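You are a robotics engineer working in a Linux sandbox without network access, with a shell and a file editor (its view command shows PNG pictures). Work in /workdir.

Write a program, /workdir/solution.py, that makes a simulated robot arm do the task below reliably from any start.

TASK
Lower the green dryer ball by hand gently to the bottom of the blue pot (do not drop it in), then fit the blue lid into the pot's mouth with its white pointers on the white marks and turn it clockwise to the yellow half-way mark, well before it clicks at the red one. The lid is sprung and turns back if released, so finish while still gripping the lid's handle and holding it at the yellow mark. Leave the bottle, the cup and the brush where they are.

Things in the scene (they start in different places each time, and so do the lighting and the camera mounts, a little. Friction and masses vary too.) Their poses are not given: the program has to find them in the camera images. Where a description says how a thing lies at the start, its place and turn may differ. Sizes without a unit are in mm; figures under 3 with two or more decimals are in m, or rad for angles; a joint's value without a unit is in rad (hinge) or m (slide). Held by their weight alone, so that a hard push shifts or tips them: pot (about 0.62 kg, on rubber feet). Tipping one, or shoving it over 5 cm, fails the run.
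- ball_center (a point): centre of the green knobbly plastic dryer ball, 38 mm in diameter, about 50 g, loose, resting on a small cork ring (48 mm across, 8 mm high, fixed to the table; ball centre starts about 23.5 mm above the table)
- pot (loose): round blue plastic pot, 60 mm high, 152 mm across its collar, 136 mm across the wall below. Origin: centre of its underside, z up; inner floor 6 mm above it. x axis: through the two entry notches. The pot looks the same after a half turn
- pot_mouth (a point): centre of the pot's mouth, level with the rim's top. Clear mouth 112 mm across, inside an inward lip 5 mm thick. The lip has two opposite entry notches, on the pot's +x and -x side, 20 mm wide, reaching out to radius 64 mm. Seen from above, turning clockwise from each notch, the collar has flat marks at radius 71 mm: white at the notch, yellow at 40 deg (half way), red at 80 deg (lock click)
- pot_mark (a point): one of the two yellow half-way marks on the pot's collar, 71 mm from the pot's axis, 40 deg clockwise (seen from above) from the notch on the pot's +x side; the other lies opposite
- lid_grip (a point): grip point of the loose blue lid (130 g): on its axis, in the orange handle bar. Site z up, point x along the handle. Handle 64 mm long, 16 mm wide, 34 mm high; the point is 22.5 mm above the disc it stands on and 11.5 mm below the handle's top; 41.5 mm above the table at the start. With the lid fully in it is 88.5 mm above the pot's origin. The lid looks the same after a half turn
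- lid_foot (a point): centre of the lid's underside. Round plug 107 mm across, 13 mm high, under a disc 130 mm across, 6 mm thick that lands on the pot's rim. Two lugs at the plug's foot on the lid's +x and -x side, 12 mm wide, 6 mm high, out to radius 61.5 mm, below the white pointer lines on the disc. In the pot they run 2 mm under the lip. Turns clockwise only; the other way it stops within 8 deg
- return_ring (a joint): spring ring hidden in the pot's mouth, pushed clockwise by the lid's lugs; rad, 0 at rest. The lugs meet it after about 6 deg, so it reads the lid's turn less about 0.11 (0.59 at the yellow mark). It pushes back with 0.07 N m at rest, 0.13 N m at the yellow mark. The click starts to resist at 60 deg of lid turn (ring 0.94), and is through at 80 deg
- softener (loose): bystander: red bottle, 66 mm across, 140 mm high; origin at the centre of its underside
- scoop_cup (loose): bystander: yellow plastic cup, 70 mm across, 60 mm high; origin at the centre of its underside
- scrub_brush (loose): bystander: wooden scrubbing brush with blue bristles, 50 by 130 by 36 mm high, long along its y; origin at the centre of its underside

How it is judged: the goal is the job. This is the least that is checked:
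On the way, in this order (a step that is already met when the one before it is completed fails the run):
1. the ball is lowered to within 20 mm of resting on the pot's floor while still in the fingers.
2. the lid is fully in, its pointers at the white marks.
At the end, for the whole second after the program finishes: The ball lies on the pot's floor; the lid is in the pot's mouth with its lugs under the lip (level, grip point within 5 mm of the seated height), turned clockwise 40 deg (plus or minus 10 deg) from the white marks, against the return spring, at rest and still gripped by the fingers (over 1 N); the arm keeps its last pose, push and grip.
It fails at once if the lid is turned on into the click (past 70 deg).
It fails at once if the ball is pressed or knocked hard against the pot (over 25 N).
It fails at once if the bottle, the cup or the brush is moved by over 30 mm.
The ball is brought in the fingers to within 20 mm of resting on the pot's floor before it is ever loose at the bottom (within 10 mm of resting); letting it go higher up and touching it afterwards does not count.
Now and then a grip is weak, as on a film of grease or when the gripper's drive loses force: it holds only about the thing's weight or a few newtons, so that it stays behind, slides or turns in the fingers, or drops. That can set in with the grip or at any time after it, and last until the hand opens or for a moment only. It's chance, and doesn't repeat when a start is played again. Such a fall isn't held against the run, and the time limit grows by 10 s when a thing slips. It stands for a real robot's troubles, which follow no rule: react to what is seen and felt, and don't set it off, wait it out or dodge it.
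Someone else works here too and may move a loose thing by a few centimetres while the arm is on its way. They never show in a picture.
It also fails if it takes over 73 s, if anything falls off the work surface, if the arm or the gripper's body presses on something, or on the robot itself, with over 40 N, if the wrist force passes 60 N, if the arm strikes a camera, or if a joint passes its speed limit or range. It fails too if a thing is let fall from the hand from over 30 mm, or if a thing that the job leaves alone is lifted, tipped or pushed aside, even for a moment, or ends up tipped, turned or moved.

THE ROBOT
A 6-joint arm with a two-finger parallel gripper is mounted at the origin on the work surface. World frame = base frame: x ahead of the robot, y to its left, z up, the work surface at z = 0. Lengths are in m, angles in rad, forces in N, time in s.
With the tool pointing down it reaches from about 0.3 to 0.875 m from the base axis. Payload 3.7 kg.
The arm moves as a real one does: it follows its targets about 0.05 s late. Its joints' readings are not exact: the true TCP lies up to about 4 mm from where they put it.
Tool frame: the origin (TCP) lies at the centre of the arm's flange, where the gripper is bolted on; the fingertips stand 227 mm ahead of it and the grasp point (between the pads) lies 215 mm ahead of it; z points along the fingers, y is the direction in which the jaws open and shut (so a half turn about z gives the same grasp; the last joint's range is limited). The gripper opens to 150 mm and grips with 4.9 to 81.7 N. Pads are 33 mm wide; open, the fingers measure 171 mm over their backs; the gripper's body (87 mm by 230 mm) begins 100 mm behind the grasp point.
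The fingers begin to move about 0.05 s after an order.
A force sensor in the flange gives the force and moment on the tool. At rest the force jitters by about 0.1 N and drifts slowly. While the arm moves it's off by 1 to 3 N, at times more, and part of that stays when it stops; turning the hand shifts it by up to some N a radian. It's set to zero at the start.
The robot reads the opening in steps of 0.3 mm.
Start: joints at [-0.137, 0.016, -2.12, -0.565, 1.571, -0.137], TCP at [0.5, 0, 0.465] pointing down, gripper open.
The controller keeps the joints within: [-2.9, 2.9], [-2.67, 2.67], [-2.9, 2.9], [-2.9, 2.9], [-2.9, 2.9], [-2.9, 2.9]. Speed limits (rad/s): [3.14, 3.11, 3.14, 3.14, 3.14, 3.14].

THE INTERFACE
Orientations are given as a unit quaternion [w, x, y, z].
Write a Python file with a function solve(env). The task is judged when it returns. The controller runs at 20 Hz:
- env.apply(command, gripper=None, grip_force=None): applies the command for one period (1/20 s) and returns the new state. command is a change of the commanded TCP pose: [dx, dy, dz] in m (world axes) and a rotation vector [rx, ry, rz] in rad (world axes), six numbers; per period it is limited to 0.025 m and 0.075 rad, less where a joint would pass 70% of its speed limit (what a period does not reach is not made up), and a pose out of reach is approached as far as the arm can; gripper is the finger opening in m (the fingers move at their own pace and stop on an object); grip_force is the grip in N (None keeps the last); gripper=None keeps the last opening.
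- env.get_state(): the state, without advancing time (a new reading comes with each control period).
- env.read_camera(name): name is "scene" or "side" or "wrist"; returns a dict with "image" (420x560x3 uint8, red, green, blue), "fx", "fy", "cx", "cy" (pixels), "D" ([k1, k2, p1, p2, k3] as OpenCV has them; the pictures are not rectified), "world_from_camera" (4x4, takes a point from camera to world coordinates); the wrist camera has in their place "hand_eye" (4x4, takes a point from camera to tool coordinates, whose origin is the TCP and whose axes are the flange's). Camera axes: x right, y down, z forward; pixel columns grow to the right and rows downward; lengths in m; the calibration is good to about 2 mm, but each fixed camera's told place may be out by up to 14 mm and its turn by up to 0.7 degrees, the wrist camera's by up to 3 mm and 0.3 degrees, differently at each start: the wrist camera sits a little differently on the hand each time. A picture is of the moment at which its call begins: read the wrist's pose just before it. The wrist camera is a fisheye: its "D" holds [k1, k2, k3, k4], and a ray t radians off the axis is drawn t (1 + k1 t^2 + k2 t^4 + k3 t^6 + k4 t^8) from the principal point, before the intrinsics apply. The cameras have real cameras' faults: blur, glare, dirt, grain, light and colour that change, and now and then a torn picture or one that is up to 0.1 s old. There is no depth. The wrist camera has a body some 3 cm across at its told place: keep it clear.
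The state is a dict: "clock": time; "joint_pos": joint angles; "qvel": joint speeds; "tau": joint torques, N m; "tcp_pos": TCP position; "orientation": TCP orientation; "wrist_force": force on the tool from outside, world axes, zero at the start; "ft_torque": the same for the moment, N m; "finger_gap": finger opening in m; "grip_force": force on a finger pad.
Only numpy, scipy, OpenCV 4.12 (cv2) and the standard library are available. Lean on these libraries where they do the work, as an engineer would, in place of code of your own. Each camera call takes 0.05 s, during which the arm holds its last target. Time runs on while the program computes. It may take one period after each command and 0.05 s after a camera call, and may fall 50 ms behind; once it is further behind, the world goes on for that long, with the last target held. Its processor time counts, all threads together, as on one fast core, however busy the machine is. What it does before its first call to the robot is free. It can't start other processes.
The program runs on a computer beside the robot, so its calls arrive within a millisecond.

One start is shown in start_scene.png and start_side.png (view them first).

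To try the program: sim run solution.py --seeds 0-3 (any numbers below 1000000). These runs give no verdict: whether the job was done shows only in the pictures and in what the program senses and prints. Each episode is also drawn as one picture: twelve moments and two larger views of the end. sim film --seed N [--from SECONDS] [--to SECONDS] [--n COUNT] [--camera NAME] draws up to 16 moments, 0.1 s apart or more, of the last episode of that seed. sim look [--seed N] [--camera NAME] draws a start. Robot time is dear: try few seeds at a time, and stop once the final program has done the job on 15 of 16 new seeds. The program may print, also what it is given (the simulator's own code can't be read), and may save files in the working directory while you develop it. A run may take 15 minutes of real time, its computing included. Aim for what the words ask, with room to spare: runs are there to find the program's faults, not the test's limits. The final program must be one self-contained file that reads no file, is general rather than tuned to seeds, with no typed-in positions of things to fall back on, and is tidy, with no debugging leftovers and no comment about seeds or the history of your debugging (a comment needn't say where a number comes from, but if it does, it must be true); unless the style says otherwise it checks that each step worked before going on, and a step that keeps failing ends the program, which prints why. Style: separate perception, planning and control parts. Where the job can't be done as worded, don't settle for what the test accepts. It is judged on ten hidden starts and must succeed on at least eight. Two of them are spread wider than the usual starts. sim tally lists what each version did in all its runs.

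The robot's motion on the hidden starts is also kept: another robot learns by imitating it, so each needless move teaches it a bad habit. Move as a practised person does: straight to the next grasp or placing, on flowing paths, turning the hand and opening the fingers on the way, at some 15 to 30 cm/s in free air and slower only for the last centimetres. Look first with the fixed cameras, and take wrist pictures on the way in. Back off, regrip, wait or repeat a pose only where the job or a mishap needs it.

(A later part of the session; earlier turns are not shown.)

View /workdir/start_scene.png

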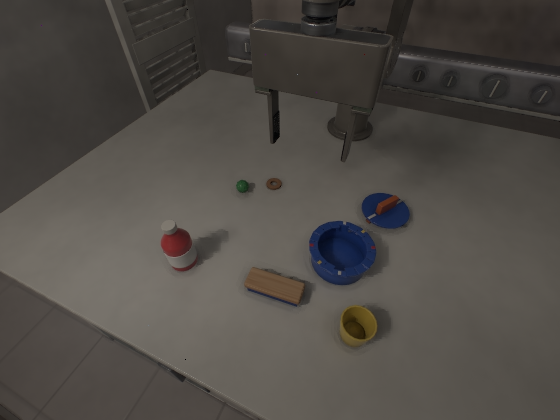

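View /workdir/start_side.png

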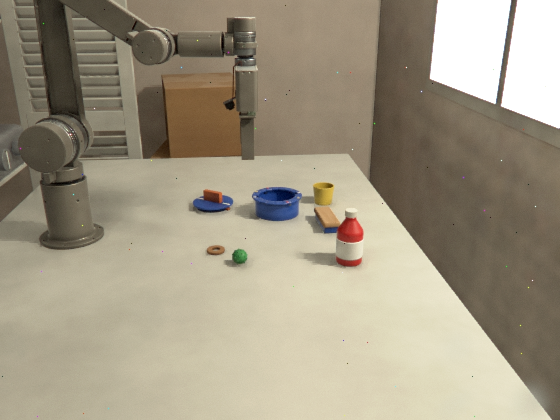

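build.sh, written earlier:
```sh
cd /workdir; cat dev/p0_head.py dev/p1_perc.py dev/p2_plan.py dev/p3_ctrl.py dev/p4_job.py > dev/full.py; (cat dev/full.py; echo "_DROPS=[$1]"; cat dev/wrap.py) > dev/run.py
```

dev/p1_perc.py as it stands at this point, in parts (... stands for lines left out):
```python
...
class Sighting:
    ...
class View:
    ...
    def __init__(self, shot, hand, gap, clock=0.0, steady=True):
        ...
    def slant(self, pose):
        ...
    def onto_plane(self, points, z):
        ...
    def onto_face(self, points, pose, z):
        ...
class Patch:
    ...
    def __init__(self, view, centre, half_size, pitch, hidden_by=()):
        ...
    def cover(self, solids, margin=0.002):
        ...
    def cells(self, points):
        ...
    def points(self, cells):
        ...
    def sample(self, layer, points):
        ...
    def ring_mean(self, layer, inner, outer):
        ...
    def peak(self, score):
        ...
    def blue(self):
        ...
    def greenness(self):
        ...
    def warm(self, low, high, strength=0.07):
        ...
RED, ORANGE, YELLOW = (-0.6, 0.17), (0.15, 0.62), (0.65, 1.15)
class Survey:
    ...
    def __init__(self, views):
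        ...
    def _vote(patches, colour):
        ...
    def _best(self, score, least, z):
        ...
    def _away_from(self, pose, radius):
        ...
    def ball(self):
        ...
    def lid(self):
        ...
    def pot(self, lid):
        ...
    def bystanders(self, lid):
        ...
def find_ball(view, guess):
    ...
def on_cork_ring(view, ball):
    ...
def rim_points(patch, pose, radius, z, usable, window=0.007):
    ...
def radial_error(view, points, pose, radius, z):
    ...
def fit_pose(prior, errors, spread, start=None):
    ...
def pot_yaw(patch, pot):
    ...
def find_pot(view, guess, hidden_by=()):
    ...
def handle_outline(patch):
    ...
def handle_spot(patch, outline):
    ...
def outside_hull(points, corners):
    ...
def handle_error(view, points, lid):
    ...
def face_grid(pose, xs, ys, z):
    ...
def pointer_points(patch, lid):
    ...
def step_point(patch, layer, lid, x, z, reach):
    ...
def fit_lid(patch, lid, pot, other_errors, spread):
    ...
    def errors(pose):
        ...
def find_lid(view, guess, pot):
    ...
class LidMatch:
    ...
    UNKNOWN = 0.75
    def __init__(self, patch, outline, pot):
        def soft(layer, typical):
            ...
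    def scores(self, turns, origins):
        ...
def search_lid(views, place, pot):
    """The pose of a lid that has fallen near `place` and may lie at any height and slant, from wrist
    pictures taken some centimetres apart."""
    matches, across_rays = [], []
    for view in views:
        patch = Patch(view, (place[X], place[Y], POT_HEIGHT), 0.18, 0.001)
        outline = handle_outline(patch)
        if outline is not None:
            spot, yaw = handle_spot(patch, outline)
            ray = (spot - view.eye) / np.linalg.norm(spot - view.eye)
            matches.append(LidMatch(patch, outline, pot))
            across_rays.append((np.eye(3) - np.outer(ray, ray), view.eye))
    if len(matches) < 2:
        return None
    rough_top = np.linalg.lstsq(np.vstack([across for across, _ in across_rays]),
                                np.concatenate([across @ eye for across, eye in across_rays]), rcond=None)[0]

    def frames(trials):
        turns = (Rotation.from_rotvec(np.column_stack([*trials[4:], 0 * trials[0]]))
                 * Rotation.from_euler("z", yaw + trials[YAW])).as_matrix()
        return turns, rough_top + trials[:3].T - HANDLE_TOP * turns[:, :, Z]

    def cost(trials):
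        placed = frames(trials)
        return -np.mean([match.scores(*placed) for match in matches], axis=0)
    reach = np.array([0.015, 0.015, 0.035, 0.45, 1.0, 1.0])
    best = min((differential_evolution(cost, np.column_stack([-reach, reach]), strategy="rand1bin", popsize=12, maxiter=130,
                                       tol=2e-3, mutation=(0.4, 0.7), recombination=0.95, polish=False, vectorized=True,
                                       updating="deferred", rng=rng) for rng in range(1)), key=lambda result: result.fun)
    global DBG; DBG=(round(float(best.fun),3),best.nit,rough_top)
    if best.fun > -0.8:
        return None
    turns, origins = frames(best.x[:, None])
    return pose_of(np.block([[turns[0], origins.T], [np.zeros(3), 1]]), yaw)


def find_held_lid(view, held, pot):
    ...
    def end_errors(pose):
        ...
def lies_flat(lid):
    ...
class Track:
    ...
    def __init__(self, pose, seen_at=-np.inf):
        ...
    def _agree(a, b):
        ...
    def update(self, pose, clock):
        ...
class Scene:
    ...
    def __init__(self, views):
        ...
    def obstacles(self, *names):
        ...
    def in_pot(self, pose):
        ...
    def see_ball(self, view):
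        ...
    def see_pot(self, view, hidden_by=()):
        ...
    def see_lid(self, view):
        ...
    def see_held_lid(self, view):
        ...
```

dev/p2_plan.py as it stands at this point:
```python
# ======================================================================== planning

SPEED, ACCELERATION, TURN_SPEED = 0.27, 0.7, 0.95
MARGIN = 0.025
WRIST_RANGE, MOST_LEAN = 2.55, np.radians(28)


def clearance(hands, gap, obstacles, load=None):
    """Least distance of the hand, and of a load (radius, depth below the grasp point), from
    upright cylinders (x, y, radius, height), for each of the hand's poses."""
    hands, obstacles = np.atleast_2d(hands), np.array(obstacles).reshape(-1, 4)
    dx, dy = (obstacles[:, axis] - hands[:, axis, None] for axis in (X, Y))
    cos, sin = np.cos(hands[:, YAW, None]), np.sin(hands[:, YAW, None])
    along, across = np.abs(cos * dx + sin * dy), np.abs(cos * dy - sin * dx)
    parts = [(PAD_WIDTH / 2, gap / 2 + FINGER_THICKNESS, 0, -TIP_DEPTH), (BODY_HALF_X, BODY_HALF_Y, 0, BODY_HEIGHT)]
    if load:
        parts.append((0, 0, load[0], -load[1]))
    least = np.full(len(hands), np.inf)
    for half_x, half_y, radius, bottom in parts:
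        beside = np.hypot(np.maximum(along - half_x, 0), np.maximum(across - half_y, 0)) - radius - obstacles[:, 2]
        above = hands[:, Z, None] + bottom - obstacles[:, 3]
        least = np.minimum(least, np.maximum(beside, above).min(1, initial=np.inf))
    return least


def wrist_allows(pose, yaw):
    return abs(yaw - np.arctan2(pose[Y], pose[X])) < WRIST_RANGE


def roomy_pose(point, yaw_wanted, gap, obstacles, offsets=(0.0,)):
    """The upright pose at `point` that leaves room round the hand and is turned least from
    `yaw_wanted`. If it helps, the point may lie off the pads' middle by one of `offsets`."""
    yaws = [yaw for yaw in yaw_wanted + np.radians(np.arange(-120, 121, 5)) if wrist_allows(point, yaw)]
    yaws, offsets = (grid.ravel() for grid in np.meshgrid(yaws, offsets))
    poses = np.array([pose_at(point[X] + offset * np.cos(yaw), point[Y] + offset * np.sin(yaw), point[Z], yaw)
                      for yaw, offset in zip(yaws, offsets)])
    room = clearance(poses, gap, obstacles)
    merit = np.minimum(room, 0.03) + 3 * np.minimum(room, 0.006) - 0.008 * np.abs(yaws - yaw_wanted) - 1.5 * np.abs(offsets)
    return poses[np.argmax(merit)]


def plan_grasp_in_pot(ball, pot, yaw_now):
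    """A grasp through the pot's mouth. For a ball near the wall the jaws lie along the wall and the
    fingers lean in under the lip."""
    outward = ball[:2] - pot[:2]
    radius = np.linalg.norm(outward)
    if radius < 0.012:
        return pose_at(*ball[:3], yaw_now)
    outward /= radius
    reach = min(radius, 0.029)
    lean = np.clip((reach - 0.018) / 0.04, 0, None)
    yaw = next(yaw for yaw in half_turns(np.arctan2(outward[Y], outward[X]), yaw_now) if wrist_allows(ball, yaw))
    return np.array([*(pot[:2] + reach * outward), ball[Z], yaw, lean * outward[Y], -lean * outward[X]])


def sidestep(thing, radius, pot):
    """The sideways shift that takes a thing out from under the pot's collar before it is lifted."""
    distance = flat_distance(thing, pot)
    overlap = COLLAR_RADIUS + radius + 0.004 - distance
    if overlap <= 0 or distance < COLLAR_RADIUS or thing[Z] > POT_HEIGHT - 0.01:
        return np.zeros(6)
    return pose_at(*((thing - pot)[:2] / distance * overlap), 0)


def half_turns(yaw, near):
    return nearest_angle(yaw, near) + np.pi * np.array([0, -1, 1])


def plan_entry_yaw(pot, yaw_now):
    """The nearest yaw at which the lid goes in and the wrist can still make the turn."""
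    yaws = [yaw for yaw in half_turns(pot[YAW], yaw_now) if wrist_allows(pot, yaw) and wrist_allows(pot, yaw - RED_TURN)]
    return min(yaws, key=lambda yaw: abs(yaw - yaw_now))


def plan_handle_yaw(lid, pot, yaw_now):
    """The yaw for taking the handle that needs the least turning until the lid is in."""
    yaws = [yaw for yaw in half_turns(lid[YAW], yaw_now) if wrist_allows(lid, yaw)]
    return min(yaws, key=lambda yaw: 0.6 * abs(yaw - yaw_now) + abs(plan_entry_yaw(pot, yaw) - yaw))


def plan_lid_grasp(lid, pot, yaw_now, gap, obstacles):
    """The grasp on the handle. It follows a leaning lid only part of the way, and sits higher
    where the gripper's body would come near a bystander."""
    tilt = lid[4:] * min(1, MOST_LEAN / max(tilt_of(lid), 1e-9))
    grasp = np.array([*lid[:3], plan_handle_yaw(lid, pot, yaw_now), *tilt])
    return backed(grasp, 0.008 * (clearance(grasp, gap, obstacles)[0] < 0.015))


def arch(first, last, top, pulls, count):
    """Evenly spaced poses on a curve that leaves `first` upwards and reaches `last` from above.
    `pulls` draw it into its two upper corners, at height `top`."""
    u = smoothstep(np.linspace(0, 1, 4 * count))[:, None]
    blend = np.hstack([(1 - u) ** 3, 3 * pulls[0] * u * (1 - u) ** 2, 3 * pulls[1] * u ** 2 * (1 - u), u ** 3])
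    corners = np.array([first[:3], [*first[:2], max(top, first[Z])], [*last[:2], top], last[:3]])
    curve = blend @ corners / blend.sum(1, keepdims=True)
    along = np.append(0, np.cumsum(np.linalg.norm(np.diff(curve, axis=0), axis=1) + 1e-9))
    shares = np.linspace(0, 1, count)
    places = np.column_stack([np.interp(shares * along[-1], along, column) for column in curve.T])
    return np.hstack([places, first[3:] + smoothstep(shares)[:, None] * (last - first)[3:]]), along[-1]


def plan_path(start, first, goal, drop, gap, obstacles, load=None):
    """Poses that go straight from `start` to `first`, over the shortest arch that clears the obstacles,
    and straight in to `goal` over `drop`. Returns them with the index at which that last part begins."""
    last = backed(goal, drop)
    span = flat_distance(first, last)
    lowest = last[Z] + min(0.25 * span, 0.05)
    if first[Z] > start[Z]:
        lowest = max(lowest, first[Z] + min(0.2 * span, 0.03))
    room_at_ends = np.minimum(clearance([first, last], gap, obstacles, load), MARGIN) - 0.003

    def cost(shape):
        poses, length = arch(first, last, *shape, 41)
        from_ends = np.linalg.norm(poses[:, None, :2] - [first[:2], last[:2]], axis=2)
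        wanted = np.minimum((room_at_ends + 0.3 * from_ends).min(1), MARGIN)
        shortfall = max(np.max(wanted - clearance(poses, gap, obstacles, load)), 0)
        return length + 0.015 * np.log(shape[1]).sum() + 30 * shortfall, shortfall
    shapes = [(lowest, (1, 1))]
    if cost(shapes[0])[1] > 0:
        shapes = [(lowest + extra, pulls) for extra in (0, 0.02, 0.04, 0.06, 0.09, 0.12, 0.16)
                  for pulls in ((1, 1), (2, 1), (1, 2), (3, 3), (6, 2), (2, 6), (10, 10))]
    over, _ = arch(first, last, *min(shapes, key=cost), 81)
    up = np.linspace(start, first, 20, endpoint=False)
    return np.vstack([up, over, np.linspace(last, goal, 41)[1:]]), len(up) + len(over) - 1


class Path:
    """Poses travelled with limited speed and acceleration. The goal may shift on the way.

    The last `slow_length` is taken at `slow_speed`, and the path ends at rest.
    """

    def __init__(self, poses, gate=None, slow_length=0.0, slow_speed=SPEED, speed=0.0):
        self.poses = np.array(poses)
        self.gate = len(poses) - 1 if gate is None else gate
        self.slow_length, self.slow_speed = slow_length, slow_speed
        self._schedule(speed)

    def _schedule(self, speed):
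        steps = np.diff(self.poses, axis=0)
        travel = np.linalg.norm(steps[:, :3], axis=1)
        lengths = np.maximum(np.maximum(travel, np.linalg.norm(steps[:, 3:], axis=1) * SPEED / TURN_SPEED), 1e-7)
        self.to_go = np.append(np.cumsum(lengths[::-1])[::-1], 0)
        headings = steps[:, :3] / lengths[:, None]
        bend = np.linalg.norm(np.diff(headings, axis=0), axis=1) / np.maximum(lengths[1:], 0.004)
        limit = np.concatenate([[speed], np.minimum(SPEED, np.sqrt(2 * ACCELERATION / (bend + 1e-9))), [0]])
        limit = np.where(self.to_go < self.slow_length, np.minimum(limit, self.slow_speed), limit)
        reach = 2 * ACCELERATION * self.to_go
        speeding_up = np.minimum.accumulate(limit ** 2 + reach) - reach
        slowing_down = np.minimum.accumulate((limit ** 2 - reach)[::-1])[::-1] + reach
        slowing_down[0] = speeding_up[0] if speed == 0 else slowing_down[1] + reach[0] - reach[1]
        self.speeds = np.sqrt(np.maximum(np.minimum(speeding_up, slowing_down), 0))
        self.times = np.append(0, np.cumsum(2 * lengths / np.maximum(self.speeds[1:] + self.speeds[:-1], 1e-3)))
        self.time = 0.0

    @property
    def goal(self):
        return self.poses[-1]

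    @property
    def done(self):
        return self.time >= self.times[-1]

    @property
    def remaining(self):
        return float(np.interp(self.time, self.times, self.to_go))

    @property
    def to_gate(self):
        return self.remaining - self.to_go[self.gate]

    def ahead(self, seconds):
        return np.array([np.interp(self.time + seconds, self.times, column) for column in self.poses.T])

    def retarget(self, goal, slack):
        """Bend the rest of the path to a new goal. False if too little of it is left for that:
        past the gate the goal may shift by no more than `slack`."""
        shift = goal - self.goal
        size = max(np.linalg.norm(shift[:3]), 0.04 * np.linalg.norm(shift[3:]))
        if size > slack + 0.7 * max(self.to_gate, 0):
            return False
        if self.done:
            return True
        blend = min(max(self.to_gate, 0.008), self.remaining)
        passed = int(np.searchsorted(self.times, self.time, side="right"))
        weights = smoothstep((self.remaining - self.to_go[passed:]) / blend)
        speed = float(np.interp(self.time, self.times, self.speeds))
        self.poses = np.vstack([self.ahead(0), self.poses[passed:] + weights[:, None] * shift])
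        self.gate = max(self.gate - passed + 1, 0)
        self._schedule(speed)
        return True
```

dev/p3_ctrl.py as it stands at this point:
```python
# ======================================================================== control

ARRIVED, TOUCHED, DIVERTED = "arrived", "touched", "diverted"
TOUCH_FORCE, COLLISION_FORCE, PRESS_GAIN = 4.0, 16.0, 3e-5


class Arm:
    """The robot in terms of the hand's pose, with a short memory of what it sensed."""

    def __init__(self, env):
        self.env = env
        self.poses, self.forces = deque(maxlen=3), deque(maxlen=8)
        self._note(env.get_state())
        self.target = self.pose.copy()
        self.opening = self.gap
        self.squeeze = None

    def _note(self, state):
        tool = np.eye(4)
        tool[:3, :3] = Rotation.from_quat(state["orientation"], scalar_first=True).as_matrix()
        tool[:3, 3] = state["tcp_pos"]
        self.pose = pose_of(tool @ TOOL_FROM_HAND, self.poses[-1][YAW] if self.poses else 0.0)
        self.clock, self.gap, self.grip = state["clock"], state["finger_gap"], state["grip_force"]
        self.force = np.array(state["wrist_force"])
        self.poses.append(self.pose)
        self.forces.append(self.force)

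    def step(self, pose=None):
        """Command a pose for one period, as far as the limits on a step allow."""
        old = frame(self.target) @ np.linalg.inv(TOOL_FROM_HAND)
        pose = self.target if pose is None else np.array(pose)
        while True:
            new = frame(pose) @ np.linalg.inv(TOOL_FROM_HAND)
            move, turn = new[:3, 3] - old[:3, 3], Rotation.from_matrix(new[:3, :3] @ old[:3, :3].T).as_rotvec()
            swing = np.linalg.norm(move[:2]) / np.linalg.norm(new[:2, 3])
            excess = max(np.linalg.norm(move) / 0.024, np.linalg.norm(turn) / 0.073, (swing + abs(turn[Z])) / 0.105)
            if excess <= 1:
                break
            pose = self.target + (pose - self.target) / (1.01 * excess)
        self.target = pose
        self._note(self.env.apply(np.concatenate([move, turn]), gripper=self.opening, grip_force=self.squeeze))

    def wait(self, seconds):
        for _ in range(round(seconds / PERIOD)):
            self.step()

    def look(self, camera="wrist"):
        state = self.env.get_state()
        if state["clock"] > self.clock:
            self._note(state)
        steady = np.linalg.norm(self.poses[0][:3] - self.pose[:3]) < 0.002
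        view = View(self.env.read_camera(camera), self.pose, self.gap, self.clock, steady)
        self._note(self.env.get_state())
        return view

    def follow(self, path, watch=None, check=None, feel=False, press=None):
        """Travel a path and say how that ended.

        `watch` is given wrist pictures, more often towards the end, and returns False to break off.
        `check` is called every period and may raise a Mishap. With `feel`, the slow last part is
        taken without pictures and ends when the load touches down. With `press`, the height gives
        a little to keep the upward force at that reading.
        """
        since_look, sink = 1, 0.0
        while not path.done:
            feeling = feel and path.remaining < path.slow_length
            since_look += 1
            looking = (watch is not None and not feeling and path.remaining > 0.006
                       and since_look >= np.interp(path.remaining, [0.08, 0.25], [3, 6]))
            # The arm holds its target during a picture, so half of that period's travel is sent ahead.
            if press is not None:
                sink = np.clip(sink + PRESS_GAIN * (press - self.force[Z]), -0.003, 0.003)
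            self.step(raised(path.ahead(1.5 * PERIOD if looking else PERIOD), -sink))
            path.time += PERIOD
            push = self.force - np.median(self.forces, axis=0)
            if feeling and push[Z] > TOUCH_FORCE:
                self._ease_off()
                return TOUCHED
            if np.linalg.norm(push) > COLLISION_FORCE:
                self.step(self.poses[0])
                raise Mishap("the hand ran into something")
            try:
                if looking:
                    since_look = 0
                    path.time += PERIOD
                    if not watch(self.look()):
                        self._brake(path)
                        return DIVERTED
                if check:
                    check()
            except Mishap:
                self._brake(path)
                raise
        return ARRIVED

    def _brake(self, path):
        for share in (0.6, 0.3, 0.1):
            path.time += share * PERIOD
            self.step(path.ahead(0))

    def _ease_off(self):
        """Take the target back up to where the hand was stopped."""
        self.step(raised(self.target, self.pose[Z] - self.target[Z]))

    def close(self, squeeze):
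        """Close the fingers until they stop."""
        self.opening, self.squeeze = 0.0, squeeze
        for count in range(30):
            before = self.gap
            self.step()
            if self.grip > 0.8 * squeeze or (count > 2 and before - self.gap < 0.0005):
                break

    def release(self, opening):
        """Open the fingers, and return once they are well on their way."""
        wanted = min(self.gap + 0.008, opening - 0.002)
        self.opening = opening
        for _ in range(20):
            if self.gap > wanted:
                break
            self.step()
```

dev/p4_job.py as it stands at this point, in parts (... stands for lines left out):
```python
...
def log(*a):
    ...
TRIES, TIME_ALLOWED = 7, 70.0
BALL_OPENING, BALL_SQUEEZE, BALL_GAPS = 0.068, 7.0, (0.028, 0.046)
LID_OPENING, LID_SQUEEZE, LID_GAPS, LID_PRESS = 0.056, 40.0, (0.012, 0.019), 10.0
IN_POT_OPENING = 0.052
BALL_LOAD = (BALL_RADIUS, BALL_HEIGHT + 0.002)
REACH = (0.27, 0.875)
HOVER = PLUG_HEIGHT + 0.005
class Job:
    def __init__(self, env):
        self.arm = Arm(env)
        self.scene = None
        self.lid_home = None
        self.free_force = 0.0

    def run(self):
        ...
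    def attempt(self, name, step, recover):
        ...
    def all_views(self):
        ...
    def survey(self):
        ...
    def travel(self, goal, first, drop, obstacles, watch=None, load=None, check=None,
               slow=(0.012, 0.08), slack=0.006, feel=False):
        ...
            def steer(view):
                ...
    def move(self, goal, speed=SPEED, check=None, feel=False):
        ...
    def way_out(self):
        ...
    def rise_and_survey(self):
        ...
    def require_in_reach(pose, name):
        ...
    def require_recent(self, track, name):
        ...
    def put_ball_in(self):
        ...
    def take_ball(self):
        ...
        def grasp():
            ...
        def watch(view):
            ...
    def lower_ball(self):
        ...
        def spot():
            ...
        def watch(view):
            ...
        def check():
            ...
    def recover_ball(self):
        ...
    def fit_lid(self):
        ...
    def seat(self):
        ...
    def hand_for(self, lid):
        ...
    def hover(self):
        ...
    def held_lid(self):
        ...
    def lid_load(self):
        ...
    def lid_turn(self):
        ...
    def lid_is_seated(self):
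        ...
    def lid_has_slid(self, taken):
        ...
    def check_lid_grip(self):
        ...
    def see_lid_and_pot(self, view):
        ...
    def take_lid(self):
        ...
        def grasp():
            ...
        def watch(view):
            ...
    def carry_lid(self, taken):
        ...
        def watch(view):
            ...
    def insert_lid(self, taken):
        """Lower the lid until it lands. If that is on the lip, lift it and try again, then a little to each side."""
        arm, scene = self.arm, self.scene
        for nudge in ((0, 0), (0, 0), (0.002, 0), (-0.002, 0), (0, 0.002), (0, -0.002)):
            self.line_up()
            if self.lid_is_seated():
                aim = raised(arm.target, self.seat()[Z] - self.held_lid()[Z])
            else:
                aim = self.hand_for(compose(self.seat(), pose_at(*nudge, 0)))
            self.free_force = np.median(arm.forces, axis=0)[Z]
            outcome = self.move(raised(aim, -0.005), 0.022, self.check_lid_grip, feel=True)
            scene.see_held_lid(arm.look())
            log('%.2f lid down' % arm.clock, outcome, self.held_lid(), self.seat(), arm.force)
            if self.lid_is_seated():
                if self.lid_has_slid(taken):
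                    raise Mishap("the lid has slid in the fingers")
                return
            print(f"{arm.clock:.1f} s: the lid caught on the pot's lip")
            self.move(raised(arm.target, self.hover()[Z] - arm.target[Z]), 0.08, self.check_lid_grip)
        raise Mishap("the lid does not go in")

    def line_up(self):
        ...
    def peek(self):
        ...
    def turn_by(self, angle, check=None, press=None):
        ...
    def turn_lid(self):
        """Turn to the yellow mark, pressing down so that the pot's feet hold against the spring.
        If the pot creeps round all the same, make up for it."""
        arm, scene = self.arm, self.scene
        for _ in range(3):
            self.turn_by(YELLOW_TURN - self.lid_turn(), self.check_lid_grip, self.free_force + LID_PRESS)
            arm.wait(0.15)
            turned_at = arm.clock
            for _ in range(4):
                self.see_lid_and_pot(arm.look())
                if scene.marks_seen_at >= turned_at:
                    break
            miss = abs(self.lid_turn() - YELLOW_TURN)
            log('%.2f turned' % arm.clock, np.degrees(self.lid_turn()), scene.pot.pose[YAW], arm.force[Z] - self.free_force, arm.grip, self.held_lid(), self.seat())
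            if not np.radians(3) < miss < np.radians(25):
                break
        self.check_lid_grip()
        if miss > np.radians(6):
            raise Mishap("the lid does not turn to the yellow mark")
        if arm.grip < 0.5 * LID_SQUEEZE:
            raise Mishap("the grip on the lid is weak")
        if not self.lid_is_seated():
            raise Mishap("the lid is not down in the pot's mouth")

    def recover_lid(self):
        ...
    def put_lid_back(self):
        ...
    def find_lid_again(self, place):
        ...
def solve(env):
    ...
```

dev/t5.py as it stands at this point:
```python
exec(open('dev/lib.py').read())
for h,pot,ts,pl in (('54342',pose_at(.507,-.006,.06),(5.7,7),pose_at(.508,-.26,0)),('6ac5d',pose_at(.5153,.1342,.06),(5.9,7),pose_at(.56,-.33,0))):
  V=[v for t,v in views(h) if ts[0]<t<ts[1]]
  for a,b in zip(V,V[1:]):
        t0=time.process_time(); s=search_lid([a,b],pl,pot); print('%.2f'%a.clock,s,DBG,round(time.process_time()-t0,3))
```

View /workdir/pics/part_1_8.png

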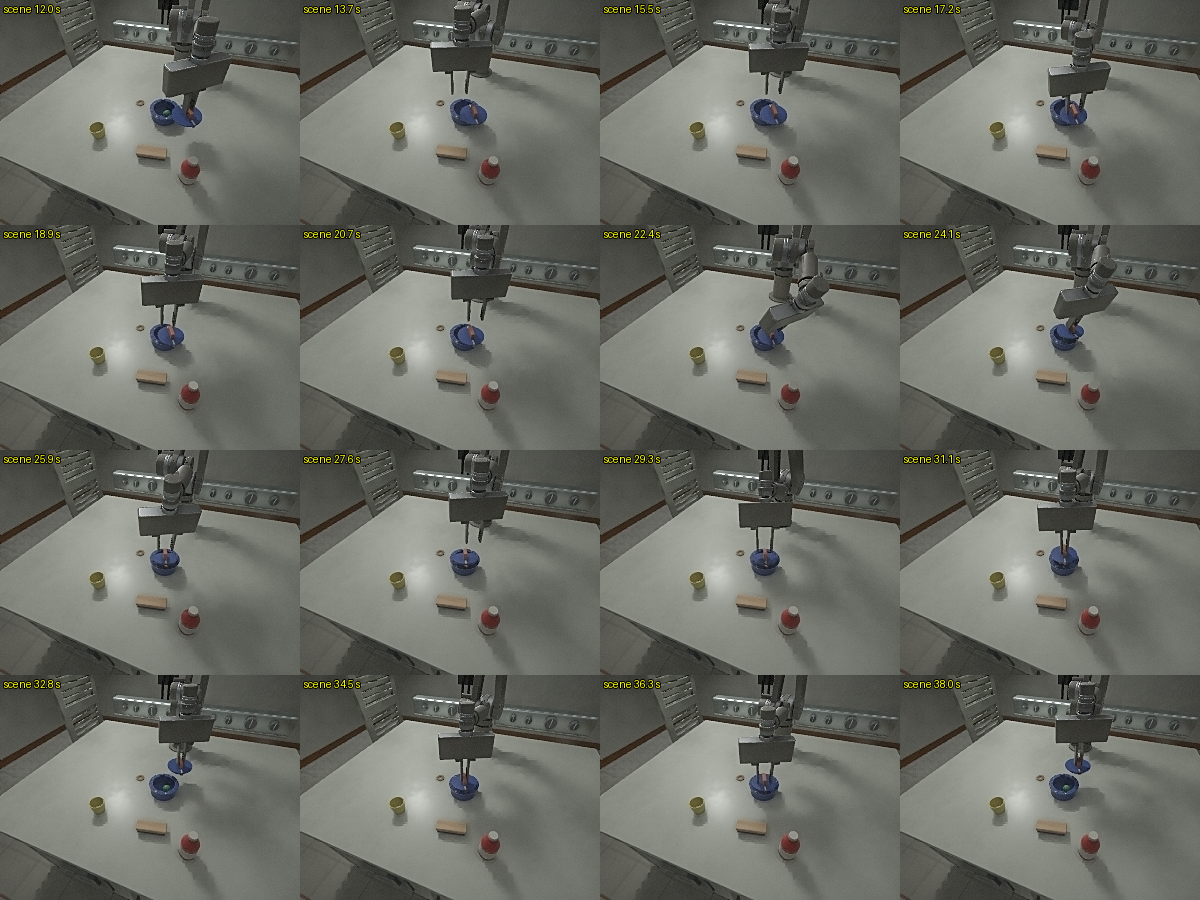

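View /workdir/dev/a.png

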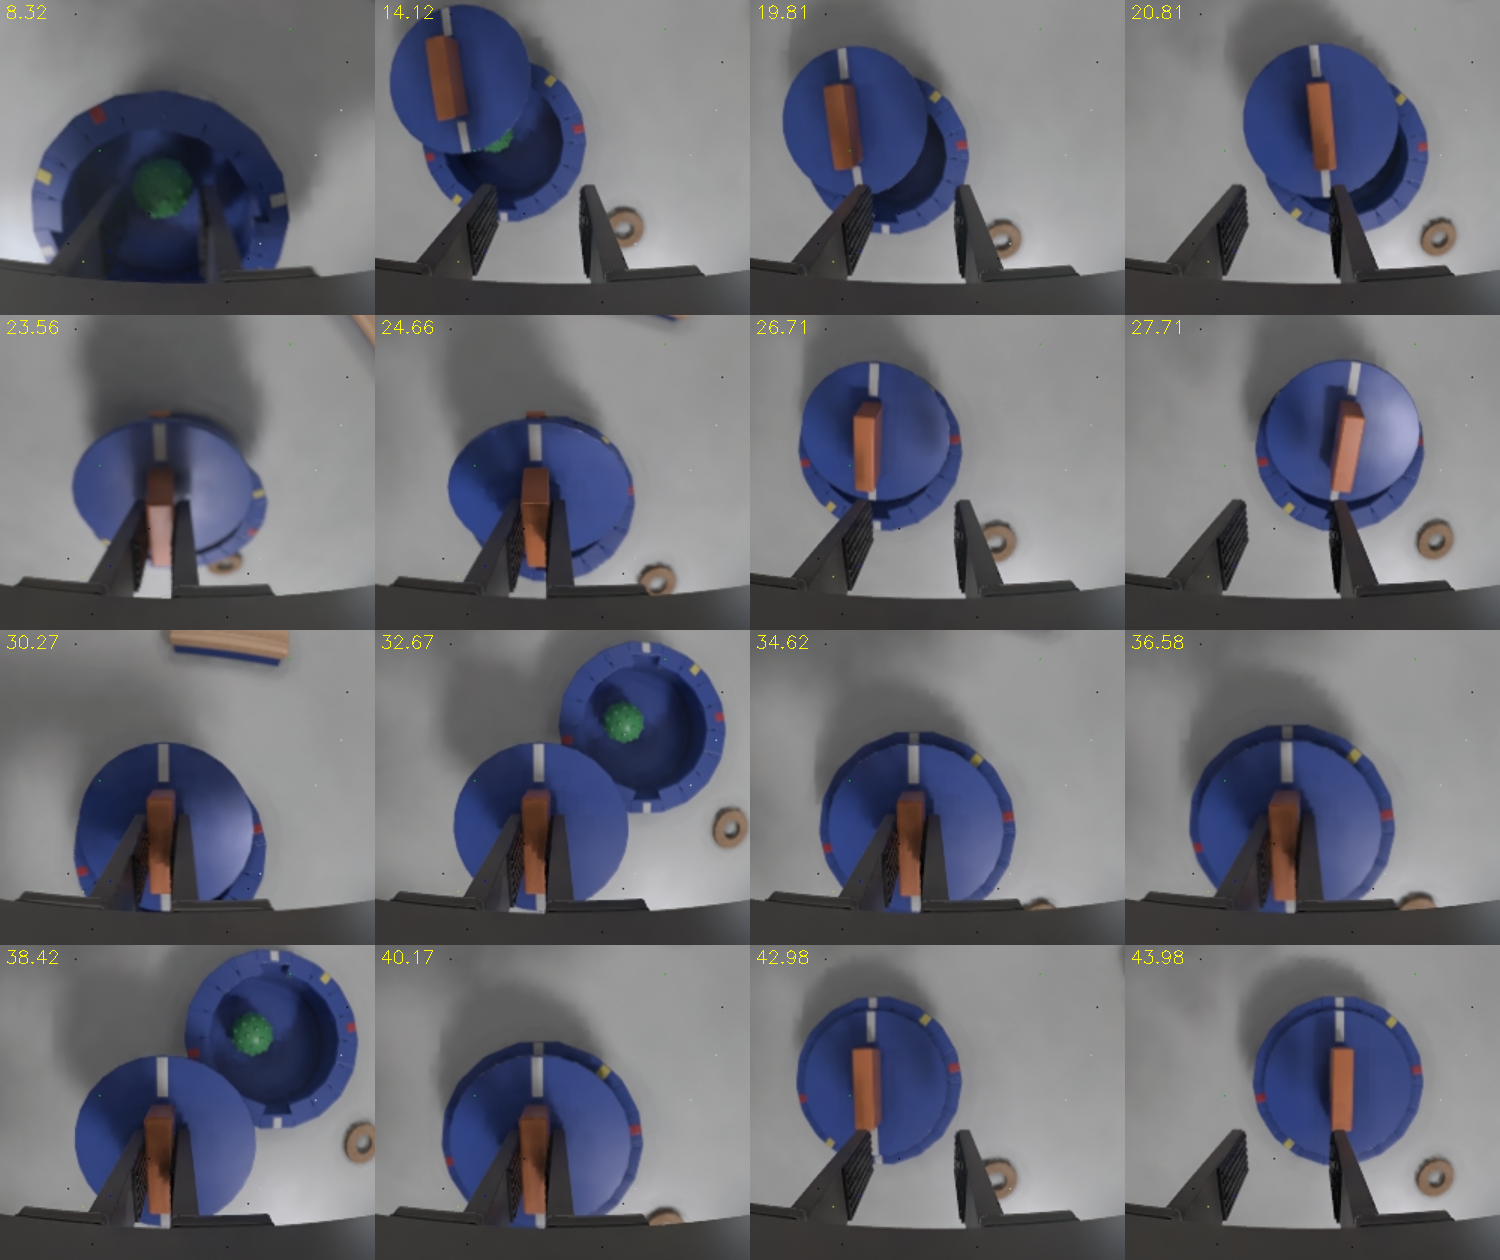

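```bash
cd /workdir; python3 - <<'E'
exec(open('dev/ed.py').read())
between(P,"    reach = np.array([0.015","    if best.fun >",'''    results = []
    for lean in (0.15, 0.5, 1.0):
        reach = np.array([0.015, 0.015, 0.03, 0.15 + 0.3 * lean, lean, lean])
        results.append(differential_evolution(
            cost, np.column_stack([-reach, reach]), strategy="rand1bin", popsize=12, maxiter=130, tol=2e-3,
            mutation=(0.4, 0.7), recombination=0.95, polish=False, vectorized=True, updating="deferred", rng=0))
    best = min(results, key=lambda result: result.fun)
    global DBG; DBG=[round(float(r.fun),3) for r in results]
''')
sub(P,[("return -np.mean([match.scores(*placed) for match in matches], axis=0)","return 0.02 * np.hypot(*trials[4:]) - np.mean([match.scores(*placed) for match in matches], axis=0)"),
("best.fun > -0.8:","best.fun > -0.82:")])
sub(L,[("        lengths = np.maximum(np.maximum(travel, np.linalg.norm(steps[:, 3:], axis=1) * SPEED / TURN_SPEED), 1e-7)\n",
"        turning = np.linalg.norm(steps[:, 3:] / TURN_SPEEDS, axis=1) * SPEED\n        lengths = np.maximum(np.maximum(travel, turning), 1e-7)\n"),
("SPEED, ACCELERATION, TURN_SPEED = 0.27, 0.7, 0.95","SPEED, ACCELERATION, TURN_SPEEDS = 0.27, 0.7, np.array([0.95, 0.5, 0.5])")])
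sub(C,[("""            swing = np.linalg.norm(move[:2]) / np.linalg.norm(new[:2, 3])
            excess = max(np.linalg.norm(move) / 0.024, np.linalg.norm(turn) / 0.073, (swing + abs(turn[Z])) / 0.105)
""","""            joint_step = np.linalg.norm(move) / min(np.linalg.norm(new[:2, 3]), 0.45) + np.linalg.norm(turn)
            excess = max(np.linalg.norm(move) / 0.024, np.linalg.norm(turn) / 0.073, joint_step / 0.1)
"""),
('''            self.step()

    def look(''','''            self.step()
        self._resync()

    def _resync(self):
        """If the arm stands well off its target, the controller has cut a step short: adopt where it is."""
        error = self.pose - self.target
        still = np.abs(self.pose - self.poses[0]).max() < 0.0005
        if still and (np.linalg.norm(error[:3]) > 0.005 or np.linalg.norm(error[3:]) > 0.02):
            log('RESYNC', error)
            self.target = self.pose.copy()

    def look('''),
("                break\n\n    def release","                break\n        self._resync()\n\n    def release"),
("""            push = self.force - np.median(self.forces, axis=0)
            if feeling and push[Z] > TOUCH_FORCE:""","""            if feeling and self.force[Z] - self.free_force > TOUCH_FORCE:"""),
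("if np.linalg.norm(push) > COLLISION_FORCE:","if np.linalg.norm(self.force - np.median(self.forces, axis=0)) > COLLISION_FORCE:"),
("""            feeling = feel and path.remaining < path.slow_length
""","""            if feel and not feeling and path.remaining < path.slow_length:
                feeling, self.free_force = True, np.median([force[Z] for force in self.forces][-3:])
"""),
("since_look, sink = 1, 0.0","since_look, sink, feeling = 1, 0.0, False"),
("        self.squeeze = None\n","        self.squeeze = None\n        self.free_force = 0.0\n"),
("With `press`, the height gives\n        a little to keep the upward force at that reading.","With `press`, the height gives\n        a little so as to bear down with that force."),
("PRESS_GAIN * (press - self.force[Z])","PRESS_GAIN * (self.free_force + press - self.force[Z])")])
sub(J,[("            self.free_force = np.median(arm.forces, axis=0)[Z]\n",""),("        self.free_force = 0.0\n",""),("self.free_force + LID_PRESS","LID_PRESS"),("- self.free_force","- arm.free_force")])
E
sh dev/build.sh; cat > dev/t5.py <<'E'
exec(open('dev/lib.py').read())
V={round(t,1):v for t,v in views('d0b30')}
for a,b in ((14.1,15.1),(19.8,20.8),(26.7,27.7),(43.0,44.0)):
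    t0=time.process_time(); s=search_lid([V[a],V[b]],V[a].hand,pose_at(.483,.0107,.06)); print(a,s,DBG,round(time.process_time()-t0,3))
E
python3 dev/t5.py; cat dev/p0_head.py dev/p1_perc.py | head -420
```

```text
14.1 [ 0.5229  0.0696  0.1017  0.5398 -0.0014 -0.0002] [-0.942, -0.942, -0.942] 0.446
19.8 [ 0.5027  0.051   0.1011  0.5136  0.0192 -0.0061] [-0.93, -0.93, -0.821] 0.378
26.7 [ 0.4876  0.0168  0.098   0.3257  0.1602 -0.349 ] [-0.878, -0.926, -0.926] 0.367
43.0 [ 0.4896  0.0131  0.0864  0.3839  0.0417 -0.0768] [-0.893, -0.893, -0.893] 0.316
"""Lower the dryer ball into the pot, fit the lid and hold it at the yellow mark.

Parts: perception (pictures to poses), planning (grasps and paths), control (following
paths, touch and grip) and the job, which strings them together and checks each step.

A pose is [x, y, z, yaw, tilt about x, tilt about y] in the world frame. The hand's pose is
that of its grasp point, with z up along the fingers and the jaws moving along y.
"""
from collections import deque
from dataclasses import dataclass

import cv2
import numpy as np
from scipy.ndimage import median_filter
from scipy.optimize import differential_evolution, least_squares
from scipy.spatial.transform import Rotation

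cv2.setNumThreads(1)

PERIOD = 0.05
X, Y, Z, YAW = range(4)

# The hand, measured from the grasp point.
TOOL_FROM_HAND = np.array([[1, 0, 0, 0], [0, -1, 0, 0], [0, 0, -1, 0.215], [0, 0, 0, 1.0]])
TIP_DEPTH, PAD_WIDTH, FINGER_THICKNESS = 0.012, 0.033, 0.0105
BODY_HEIGHT, BODY_HALF_X, BODY_HALF_Y = 0.100, 0.0435, 0.115

# The ball. Its centre is 19 mm up on the table and 23.5 mm up on the cork ring.
BALL_RADIUS, BALL_HEIGHT, RING_LIFT = 0.019, 0.021, 0.0045

# The pot. Its pose is that of the centre of its mouth.
POT_HEIGHT, POT_FLOOR, COLLAR_RADIUS, MOUTH_RADIUS, MARK_RADIUS = 0.060, 0.006, 0.076, 0.056, 0.071
COLLAR_EDGE = 0.0772  # The collar is many-sided; this is the mean radius of its outline in pictures.
YELLOW_TURN, RED_TURN = np.radians(40), np.radians(80)

# The lid. Its pose is that of its grip point.
LID_HEIGHT, LID_SEATED = 0.0415, 0.0885 - POT_HEIGHT
DISC_RADIUS, DISC_TOP, DISC_THICKNESS, PLUG_HEIGHT = 0.065, -0.0225, 0.006, 0.013
LEVEL = np.radians(2)  # A lid that seems to lean less than this is taken as level.
HANDLE_HALF_X, HANDLE_HALF_Y, HANDLE_TOP, POINTER_START = 0.032, 0.008, 0.0115, 0.037


class Mishap(Exception):
    """A step did not work; the job recovers and tries it again."""


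# ======================================================================== geometry

def pose_at(x, y, z, yaw=0.0):
    return np.array([x, y, z, yaw, 0.0, 0.0])


def raised(pose, height):
    return pose + pose_at(0, 0, height)


def backed(pose, distance):
    """The pose moved along its own z axis."""
    return compose(pose, pose_at(0, 0, distance))


def rotation(vector):
    return cv2.Rodrigues(np.array(vector, float))[0]


def frame(pose):
    """The 4x4 transform of a pose."""
    matrix = np.eye(4)
    matrix[:3, :3] = rotation([pose[4], pose[5], 0]) @ rotation([0, 0, pose[YAW]])
    matrix[:3, 3] = pose[:3]
    return matrix


def pose_of(matrix, near_yaw=0.0):
    """The pose of a 4x4 transform, with the yaw unwrapped to lie near `near_yaw`."""
    up = matrix[:3, 2]
    lean = np.hypot(up[0], up[1])
    tilt = np.array([-up[1], up[0], 0]) * np.arctan2(lean, up[2]) / max(lean, 1e-12)
    level = rotation(-tilt) @ matrix[:3, :3]
    yaw = nearest_angle(np.arctan2(level[1, 0], level[0, 0]), near_yaw, 2 * np.pi)
    return np.array([*matrix[:3, 3], yaw, tilt[0], tilt[1]])


def relative(pose, base):
    """`pose` as seen from `base`."""
    return pose_of(np.linalg.inv(frame(base)) @ frame(pose))


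def compose(base, pose):
    return pose_of(frame(base) @ frame(pose), base[YAW] + pose[YAW])


def transform(matrix, points):
    return points @ matrix[:3, :3].T + matrix[:3, 3]


def nearest_angle(angle, near, period=np.pi):
    return near + (angle - near + period / 2) % period - period / 2


def flat_distance(a, b):
    return float(np.hypot(a[X] - b[X], a[Y] - b[Y]))


def tilt_of(pose):
    return float(np.hypot(pose[4], pose[5]))


def smoothstep(u):
    u = np.clip(u, 0, 1)
    return u * u * (3 - 2 * u)


def box(xs, ys, zs):
    return np.array([[x, y, z] for x in xs for y in ys for z in zs])


def circle(radius, z, angles=np.linspace(0, 2 * np.pi, 32, endpoint=False)):
    return np.stack(np.broadcast_arrays(radius * np.cos(angles), radius * np.sin(angles), z), -1)


def hand_solids(hand, gap):
    """Corner points of what blocks a camera's view: the two fingers and the body's narrow underside."""
    pad = (-PAD_WIDTH / 2, PAD_WIDTH / 2)
    parts = [box(pad, (side * gap / 2, side * (gap / 2 + FINGER_THICKNESS + 0.003)), (-TIP_DEPTH, BODY_HEIGHT))
             for side in (-1, 1)]
    parts.append(box(pad, (-BODY_HALF_Y, BODY_HALF_Y), (BODY_HEIGHT, 0.17)))
    return [transform(frame(hand), part) for part in parts]


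def pot_solid(pot):
    return transform(frame(pot), np.vstack([circle(COLLAR_RADIUS, 0), circle(0.068, -POT_HEIGHT)]))


def disc_solid(lid):
    rims = [circle(DISC_RADIUS, DISC_TOP), circle(DISC_RADIUS, DISC_TOP - DISC_THICKNESS)]
    return transform(frame(lid), np.vstack(rims))


def handle_solid(lid):
    return transform(frame(lid), box((-HANDLE_HALF_X, HANDLE_HALF_X), (-HANDLE_HALF_Y, HANDLE_HALF_Y),
                                     (DISC_TOP, HANDLE_TOP)))


# ======================================================================== perception

@dataclass
class Sighting:
    """A pose found in a picture; `complete` if the pot's marks or the lid's edge were in view."""
    pose: np.ndarray
    complete: bool


class View:
    """A white-balanced picture with its camera's model and the hand's pose at the time."""

    def __init__(self, shot, hand, gap, clock=0.0, steady=True):
        self.hand, self.gap, self.clock, self.steady = hand, gap, clock, steady
        self.fisheye = "hand_eye" in shot
        if self.fisheye:
            self.camera = frame(hand) @ np.linalg.inv(TOOL_FROM_HAND) @ np.asarray(shot["hand_eye"])
        else:
            self.camera = np.asarray(shot["world_from_camera"])
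        self.eye = self.camera[:3, 3]
        self.matrix = np.array([[shot["fx"], 0, shot["cx"]], [0, shot["fy"], shot["cy"]], [0, 0, 1.0]])
        self.distortion = np.asarray(shot["D"], float)
        self.image = np.asarray(shot["image"])
        sample = self.image[40:-100:8, 80:-80:8].reshape(-1, 3) + 1.0
        brightness = sample.mean(1)
        bright = brightness >= np.median(brightness)
        self.gains = 150 / np.median(brightness[bright]) / np.median(sample[bright] / brightness[bright, None], 0)

    def slant(self, pose):
        """Angle from the vertical under which a place is seen."""
        return np.arctan2(flat_distance(self.eye, pose), self.eye[Z] - pose[Z])

    def onto_plane(self, points, z):
        """Where the rays through `points` meet the level plane at height z."""
        rays = points - self.eye
        return self.eye + rays * ((z - self.eye[Z]) / np.minimum(rays[..., 2:], -1e-3))

    def onto_face(self, points, pose, z):
        """Where the rays through `points` meet the plane at height z of `pose`, in that frame."""
        inverse = np.linalg.inv(frame(pose))
        eye = transform(inverse, self.eye)
        rays = transform(inverse, points) - eye
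        return eye + rays * ((z - eye[Z]) / rays[:, 2:])


class Patch:
    """Part of a picture redrawn as a map of a level plane: columns along x, rows along y."""

    def __init__(self, view, centre, half_size, pitch, hidden_by=()):
        self.view, self.pitch, self.z = view, pitch, centre[Z]
        self.corner = np.asarray(centre[:2]) - half_size
        size = tuple(int(n) for n in np.broadcast_to(np.round(2 * np.asarray(half_size) / pitch) + 1, 2))
        ray_from_cell = view.camera[:3, :3].T @ np.column_stack(
            [[pitch, 0, 0], [0, pitch, 0], np.append(self.corner, self.z) - view.eye])
        make_map = cv2.fisheye.initUndistortRectifyMap if view.fisheye else cv2.initUndistortRectifyMap
        u, v = make_map(view.matrix, view.distortion, np.linalg.inv(ray_from_cell), np.eye(3), size, cv2.CV_32FC1)
        self.rgb = cv2.remap(view.image, u, v, cv2.INTER_LINEAR) * view.gains.astype(np.float32)
        rows, columns = view.image.shape[:2]
        self.seen = (u > 0) & (u < columns - 1) & (v > 0) & (v < rows - 1)
        self.seen &= ~self.cover([*hand_solids(view.hand, view.gap), *hidden_by])
        self.r, self.g, self.b = cv2.split(self.rgb)
        self.total = self.r + self.g + self.b + 30

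    def cover(self, solids, margin=0.002):
        """Mask of the cells in line with any of the convex solids."""
        mask = np.zeros(self.rgb.shape[:2], np.uint8)
        for solid in solids:
            hull = cv2.convexHull(np.round(np.clip(self.cells(solid), -2e4, 2e4)).astype(np.int32))
            cv2.fillConvexPoly(mask, hull, 1)
            cv2.polylines(mask, [hull], True, 1, max(1, round(2 * margin / self.pitch)))
        return mask > 0

    def cells(self, points):
        return (self.view.onto_plane(points, self.z)[..., :2] - self.corner) / self.pitch

    def points(self, cells):
        xy = np.asarray(cells) * self.pitch + self.corner
        return np.concatenate([xy, np.full_like(xy[..., :1], self.z)], -1)

    def sample(self, layer, points):
        """A layer's values along the rays through a 2-D array of world points."""
        return cv2.remap(layer.astype(np.float32), self.cells(points).astype(np.float32), None, cv2.INTER_LINEAR)

    def ring_mean(self, layer, inner, outer):
        """Mean of a layer over an annulus about every cell."""
        reach = int(outer / self.pitch)
        radii = np.hypot(*np.mgrid[-reach:reach + 1, -reach:reach + 1]) * self.pitch
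        kernel = ((radii >= inner) & (radii <= outer)).astype(np.float32)
        return cv2.filter2D(layer.astype(np.float32), -1, kernel / kernel.sum(), borderType=cv2.BORDER_CONSTANT)

    def peak(self, score):
        _, value, _, cell = cv2.minMaxLoc(score)
        return self.points(np.array(cell, float)), value

    def blue(self):
        return self.seen & (self.b - np.maximum(self.r, self.g) > 0.04 * self.total)

    def greenness(self):
        return self.seen * (self.g - np.maximum(self.r, self.b)) / self.total

    def warm(self, low, high, strength=0.07):
        """Cells whose hue lies between two fractions of the way from red (0) to yellow (1)."""
        span, rise = self.r - self.b, self.g - self.b
        return self.seen & (span > strength * self.total) & (rise > low * span) & (rise < high * span)


RED, ORANGE, YELLOW = (-0.6, 0.17), (0.15, 0.62), (0.65, 1.15)


class Survey:
    """Rough places of things anywhere within reach, by a vote among several cameras."""

    def __init__(self, views):
        self.low, self.middle, self.high = (
            [Patch(view, (0.5, 0, z), np.array([0.4, 0.62]), 0.005) for view in views] for z in (0.02, 0.045, 0.10))
        self.grid = self.middle[0]
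        self.orange = self._vote(self.middle, lambda patch: patch.warm(*ORANGE))

    @staticmethod
    def _vote(patches, colour):
        return sum(colour(patch).astype(np.float32) for patch in patches) / np.maximum(
            sum(patch.seen.astype(np.float32) for patch in patches), 2)

    def _best(self, score, least, z):
        point, value = self.grid.peak(score)
        return pose_at(point[X], point[Y], z) if value > least else None

    def _away_from(self, pose, radius):
        rows, columns = np.indices(self.orange.shape)
        x, y = (pose[:2] - self.grid.corner) / self.grid.pitch
        return np.hypot(columns - x, rows - y) * self.grid.pitch > radius

    def ball(self):
        green = self._vote(self.low, lambda patch: patch.greenness() > 0.03)
        return self._best(self.grid.ring_mean(green, 0, 0.02) - self.grid.ring_mean(green, 0.035, 0.05),
                          0.12, BALL_HEIGHT)

    def lid(self):
        handle = np.minimum(self.grid.ring_mean(self.orange, 0, 0.025), 0.3)
        disc = self.grid.ring_mean(self._vote(self.low, Patch.blue), 0.03, 0.06)
        return self._best(handle * disc ** 2, 0.01, LID_HEIGHT)

    def pot(self, lid):
        blue = self._vote(self.middle, Patch.blue) * self._away_from(lid, DISC_RADIUS)
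        return self._best(self.grid.ring_mean(blue, 0, COLLAR_RADIUS), 0.3, POT_HEIGHT)

    def bystanders(self, lid):
        """The bottle, the cup and the brush as upright cylinders (x, y, radius, height)."""
        clear = self._away_from(lid, DISC_RADIUS)
        red = self._vote(self.high, lambda patch: patch.warm(*RED))
        yellow = self._vote(self.middle, lambda patch: patch.warm(*YELLOW))
        wood = self.orange * clear
        bottle, cup, brush = (self._best(self.grid.ring_mean(layer, 0, 0.035), 0.1, 0) for layer in (red, yellow, wood))
        cylinders = []
        if bottle is not None:
            cylinders += [(*bottle[:2], 0.033, 0.12), (*bottle[:2], 0.02, 0.14)]
        if cup is not None:
            cylinders.append((*cup[:2], 0.035, 0.06))
        if brush is not None:
            rows, columns = np.nonzero((wood > 0.4) & ~self._away_from(brush, 0.11))
            spots = self.grid.points(np.column_stack([columns, rows]))[:, :2]
            if len(spots) > 2:
                centre, axes = cv2.PCACompute(spots, None)
                cylinders += [(*(centre[0] + along * axes[0]), 0.033, 0.036) for along in (-0.044, 0, 0.044)]
        return cylinders


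def find_ball(view, guess):
    """The ball's pose near `guess`, at the height of `guess`; None if it is not in plain view."""
    patch = Patch(view, guess, 0.1, 0.0015)
    green = cv2.medianBlur(patch.greenness(), 5)
    mask = (green > np.clip(0.35 * green.max(), 0.015, 0.05)).astype(np.uint8)
    contours, _ = cv2.findContours(mask, cv2.RETR_EXTERNAL, cv2.CHAIN_APPROX_NONE)
    if not contours:
        return None
    blob = cv2.moments(cv2.convexHull(max(contours, key=cv2.contourArea)))
    if blob["m00"] == 0:
        return None
    centre = patch.points(np.array([blob["m10"], blob["m01"]]) / blob["m00"])
    stretch = np.linalg.norm(view.eye - centre) / (view.eye[Z] - centre[Z])
    share = blob["m00"] * patch.pitch ** 2 / (np.pi * BALL_RADIUS ** 2 * stretch)
    return pose_at(*centre) if 0.6 < share < 1.6 else None


def on_cork_ring(view, ball):
    """Whether cork shows round the ball's foot."""
    patch = Patch(view, pose_at(ball[X], ball[Y], 0.008), 0.03, 0.001)
    ring = transform(frame(pose_at(ball[X], ball[Y], 0.008)), circle(0.021, 0))[None]
    return patch.sample(patch.warm(*ORANGE, 0.05), ring).mean() > 0.3


def rim_points(patch, pose, radius, z, usable, window=0.007):
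    """Points on the edge of a blue circle of `pose`, where it stands out against the table."""
    angles = np.linspace(0, 2 * np.pi, 120, endpoint=False)
    radii = radius + np.arange(-window, window + 1e-6, 0.0005)
    to_world = frame(pose)
    spokes = transform(to_world, circle(radii[None, :], z, angles[:, None]))
    blueness = patch.sample(cv2.GaussianBlur(patch.b - (patch.r + patch.g) / 2, (0, 0), 0.7), spokes)
    inside, outside = blueness[:, :8].max(1), blueness[:, -4:].mean(1)
    eye = transform(np.linalg.inv(to_world), patch.view.eye)
    side_shown = (eye[X] * np.cos(angles) + eye[Y] * np.sin(angles) - radius) / (eye[Z] - z)
    good = ((patch.sample(usable, spokes)[:, len(radii) // 2 - 4:-2].min(1) > 0.99) & (side_shown < 0.1)
            & (inside > 15) & (np.abs(outside) < 0.45 * inside))
    fall = -np.diff(blueness[good], axis=1)
    weights = np.maximum(fall - 0.4 * fall.max(1, keepdims=True), 0) + 1e-9
    found = weights @ (radii[1:] + radii[:-1]) / 2 / weights.sum(1)
    return transform(to_world, circle(found, z, angles[good]))


def radial_error(view, points, pose, radius, z):
    on_face = view.onto_face(points, pose, z)
    return np.hypot(on_face[:, X], on_face[:, Y]) - radius


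def fit_pose(prior, errors, spread, start=None):
    """Robust fit of a pose to errors in m. `spread` says how far each coordinate is expected to
    lie from `prior`; 0 holds it there."""
    spread = np.asarray(spread)
    free = spread > 0
    basis = np.diag(spread)[free]
    first = np.zeros(len(basis)) if start is None else (start - prior)[free] / spread[free]
    result = least_squares(lambda steps: np.append(errors(prior + (first + steps) @ basis) / 0.0006, first + steps),
                           np.zeros(len(basis)), loss="soft_l1", max_nfev=10, ftol=1e-3)
    return prior + (first + result.x) @ basis


def pot_yaw(patch, pot):
    """The pot's yaw from the white, yellow and red marks; None unless two of them show."""
    radii = MARK_RADIUS + np.linspace(-0.001, 0.003, 5)
    ring = transform(frame(pose_at(*pot[:3])), circle(radii[:, None], 0, np.radians(np.arange(360))))
    shown = (patch.sample(patch.seen, ring) > 0.99) + 1e-6
    seen = shown.max(0) > 1
    rgb = (patch.sample(patch.rgb, ring) * shown[..., None]).sum(0) / shown.sum(0)[:, None]
    collar = median_filter(rgb, size=(25, 1), mode="wrap")
    r, g, b = ((rgb - collar) * seen[:, None] / (collar.sum(1, keepdims=True) + 30)).T
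    marks = {0: np.minimum(g, 2 * b + 0.05),
             round(np.degrees(YELLOW_TURN)): np.minimum(r, g) - np.maximum(b, 0),
             round(np.degrees(RED_TURN)): r - 1.5 * np.maximum(g, 0)}
    score = sum(np.roll(np.clip(layer, 0, 0.15), turn + half + blur)
                for turn, layer in marks.items() for half in (0, 180) for blur in range(-2, 3))
    coarse = int(np.argmax(score))
    offsets, span = [], np.arange(-7, 8)
    for turn in marks:
        for half in (0, 180):
            cells = (coarse - turn + half + span) % 360
            bump = (r - b / 2)[cells]
            if seen[cells[3:-3]].all() and bump.max() > 0.06:
                weights = np.maximum(bump - 0.35 * bump.max(), 0)
                offsets.append(weights @ span / weights.sum())
    offsets = np.array(offsets)
    if len(offsets) > 2:
        offsets = offsets[np.abs(offsets - np.median(offsets)) < 2]
    if len(offsets) < 2 or np.ptp(offsets) > 3:
        return None
    return nearest_angle(np.radians(coarse + offsets.mean()), pot[YAW])


def find_pot(view, guess, hidden_by=()):
    """The pot within some centimetres of `guess`, from its collar's edge and marks."""
    wide = Patch(view, guess, 0.16, 0.0025, hidden_by)
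    blue = wide.blue()
    bare = wide.seen & ~blue
    score = (wide.ring_mean(blue, COLLAR_RADIUS - 0.008, COLLAR_RADIUS)
             - wide.ring_mean(blue, COLLAR_RADIUS + 0.001, COLLAR_RADIUS + 0.009)
             + 0.5 * wide.ring_mean(bare, COLLAR_RADIUS + 0.001, COLLAR_RADIUS + 0.005)
             - 4 * wide.ring_mean(bare, 0.058, COLLAR_RADIUS - 0.003))
    centre, _ = wide.peak(score)
    patch = Patch(view, centre, 0.1, 0.001, hidden_by)
    pot = pose_at(*centre, guess[YAW])
    for window in (0.008, 0.005):
        edge = rim_points(patch, pot, COLLAR_EDGE, 0, patch.seen, window)
        if len(edge) < 20:
            return None
        pot = fit_pose(pot, lambda pose: radial_error(view, edge, pose, COLLAR_EDGE, 0), [0.02, 0.02, 0.003, 0, 0, 0])
    misfit = np.abs(radial_error(view, edge, pot, COLLAR_EDGE, 0))
    if np.quantile(misfit, 0.75) > 0.0012 or abs(pot[Z] - POT_HEIGHT) > 0.03:
```

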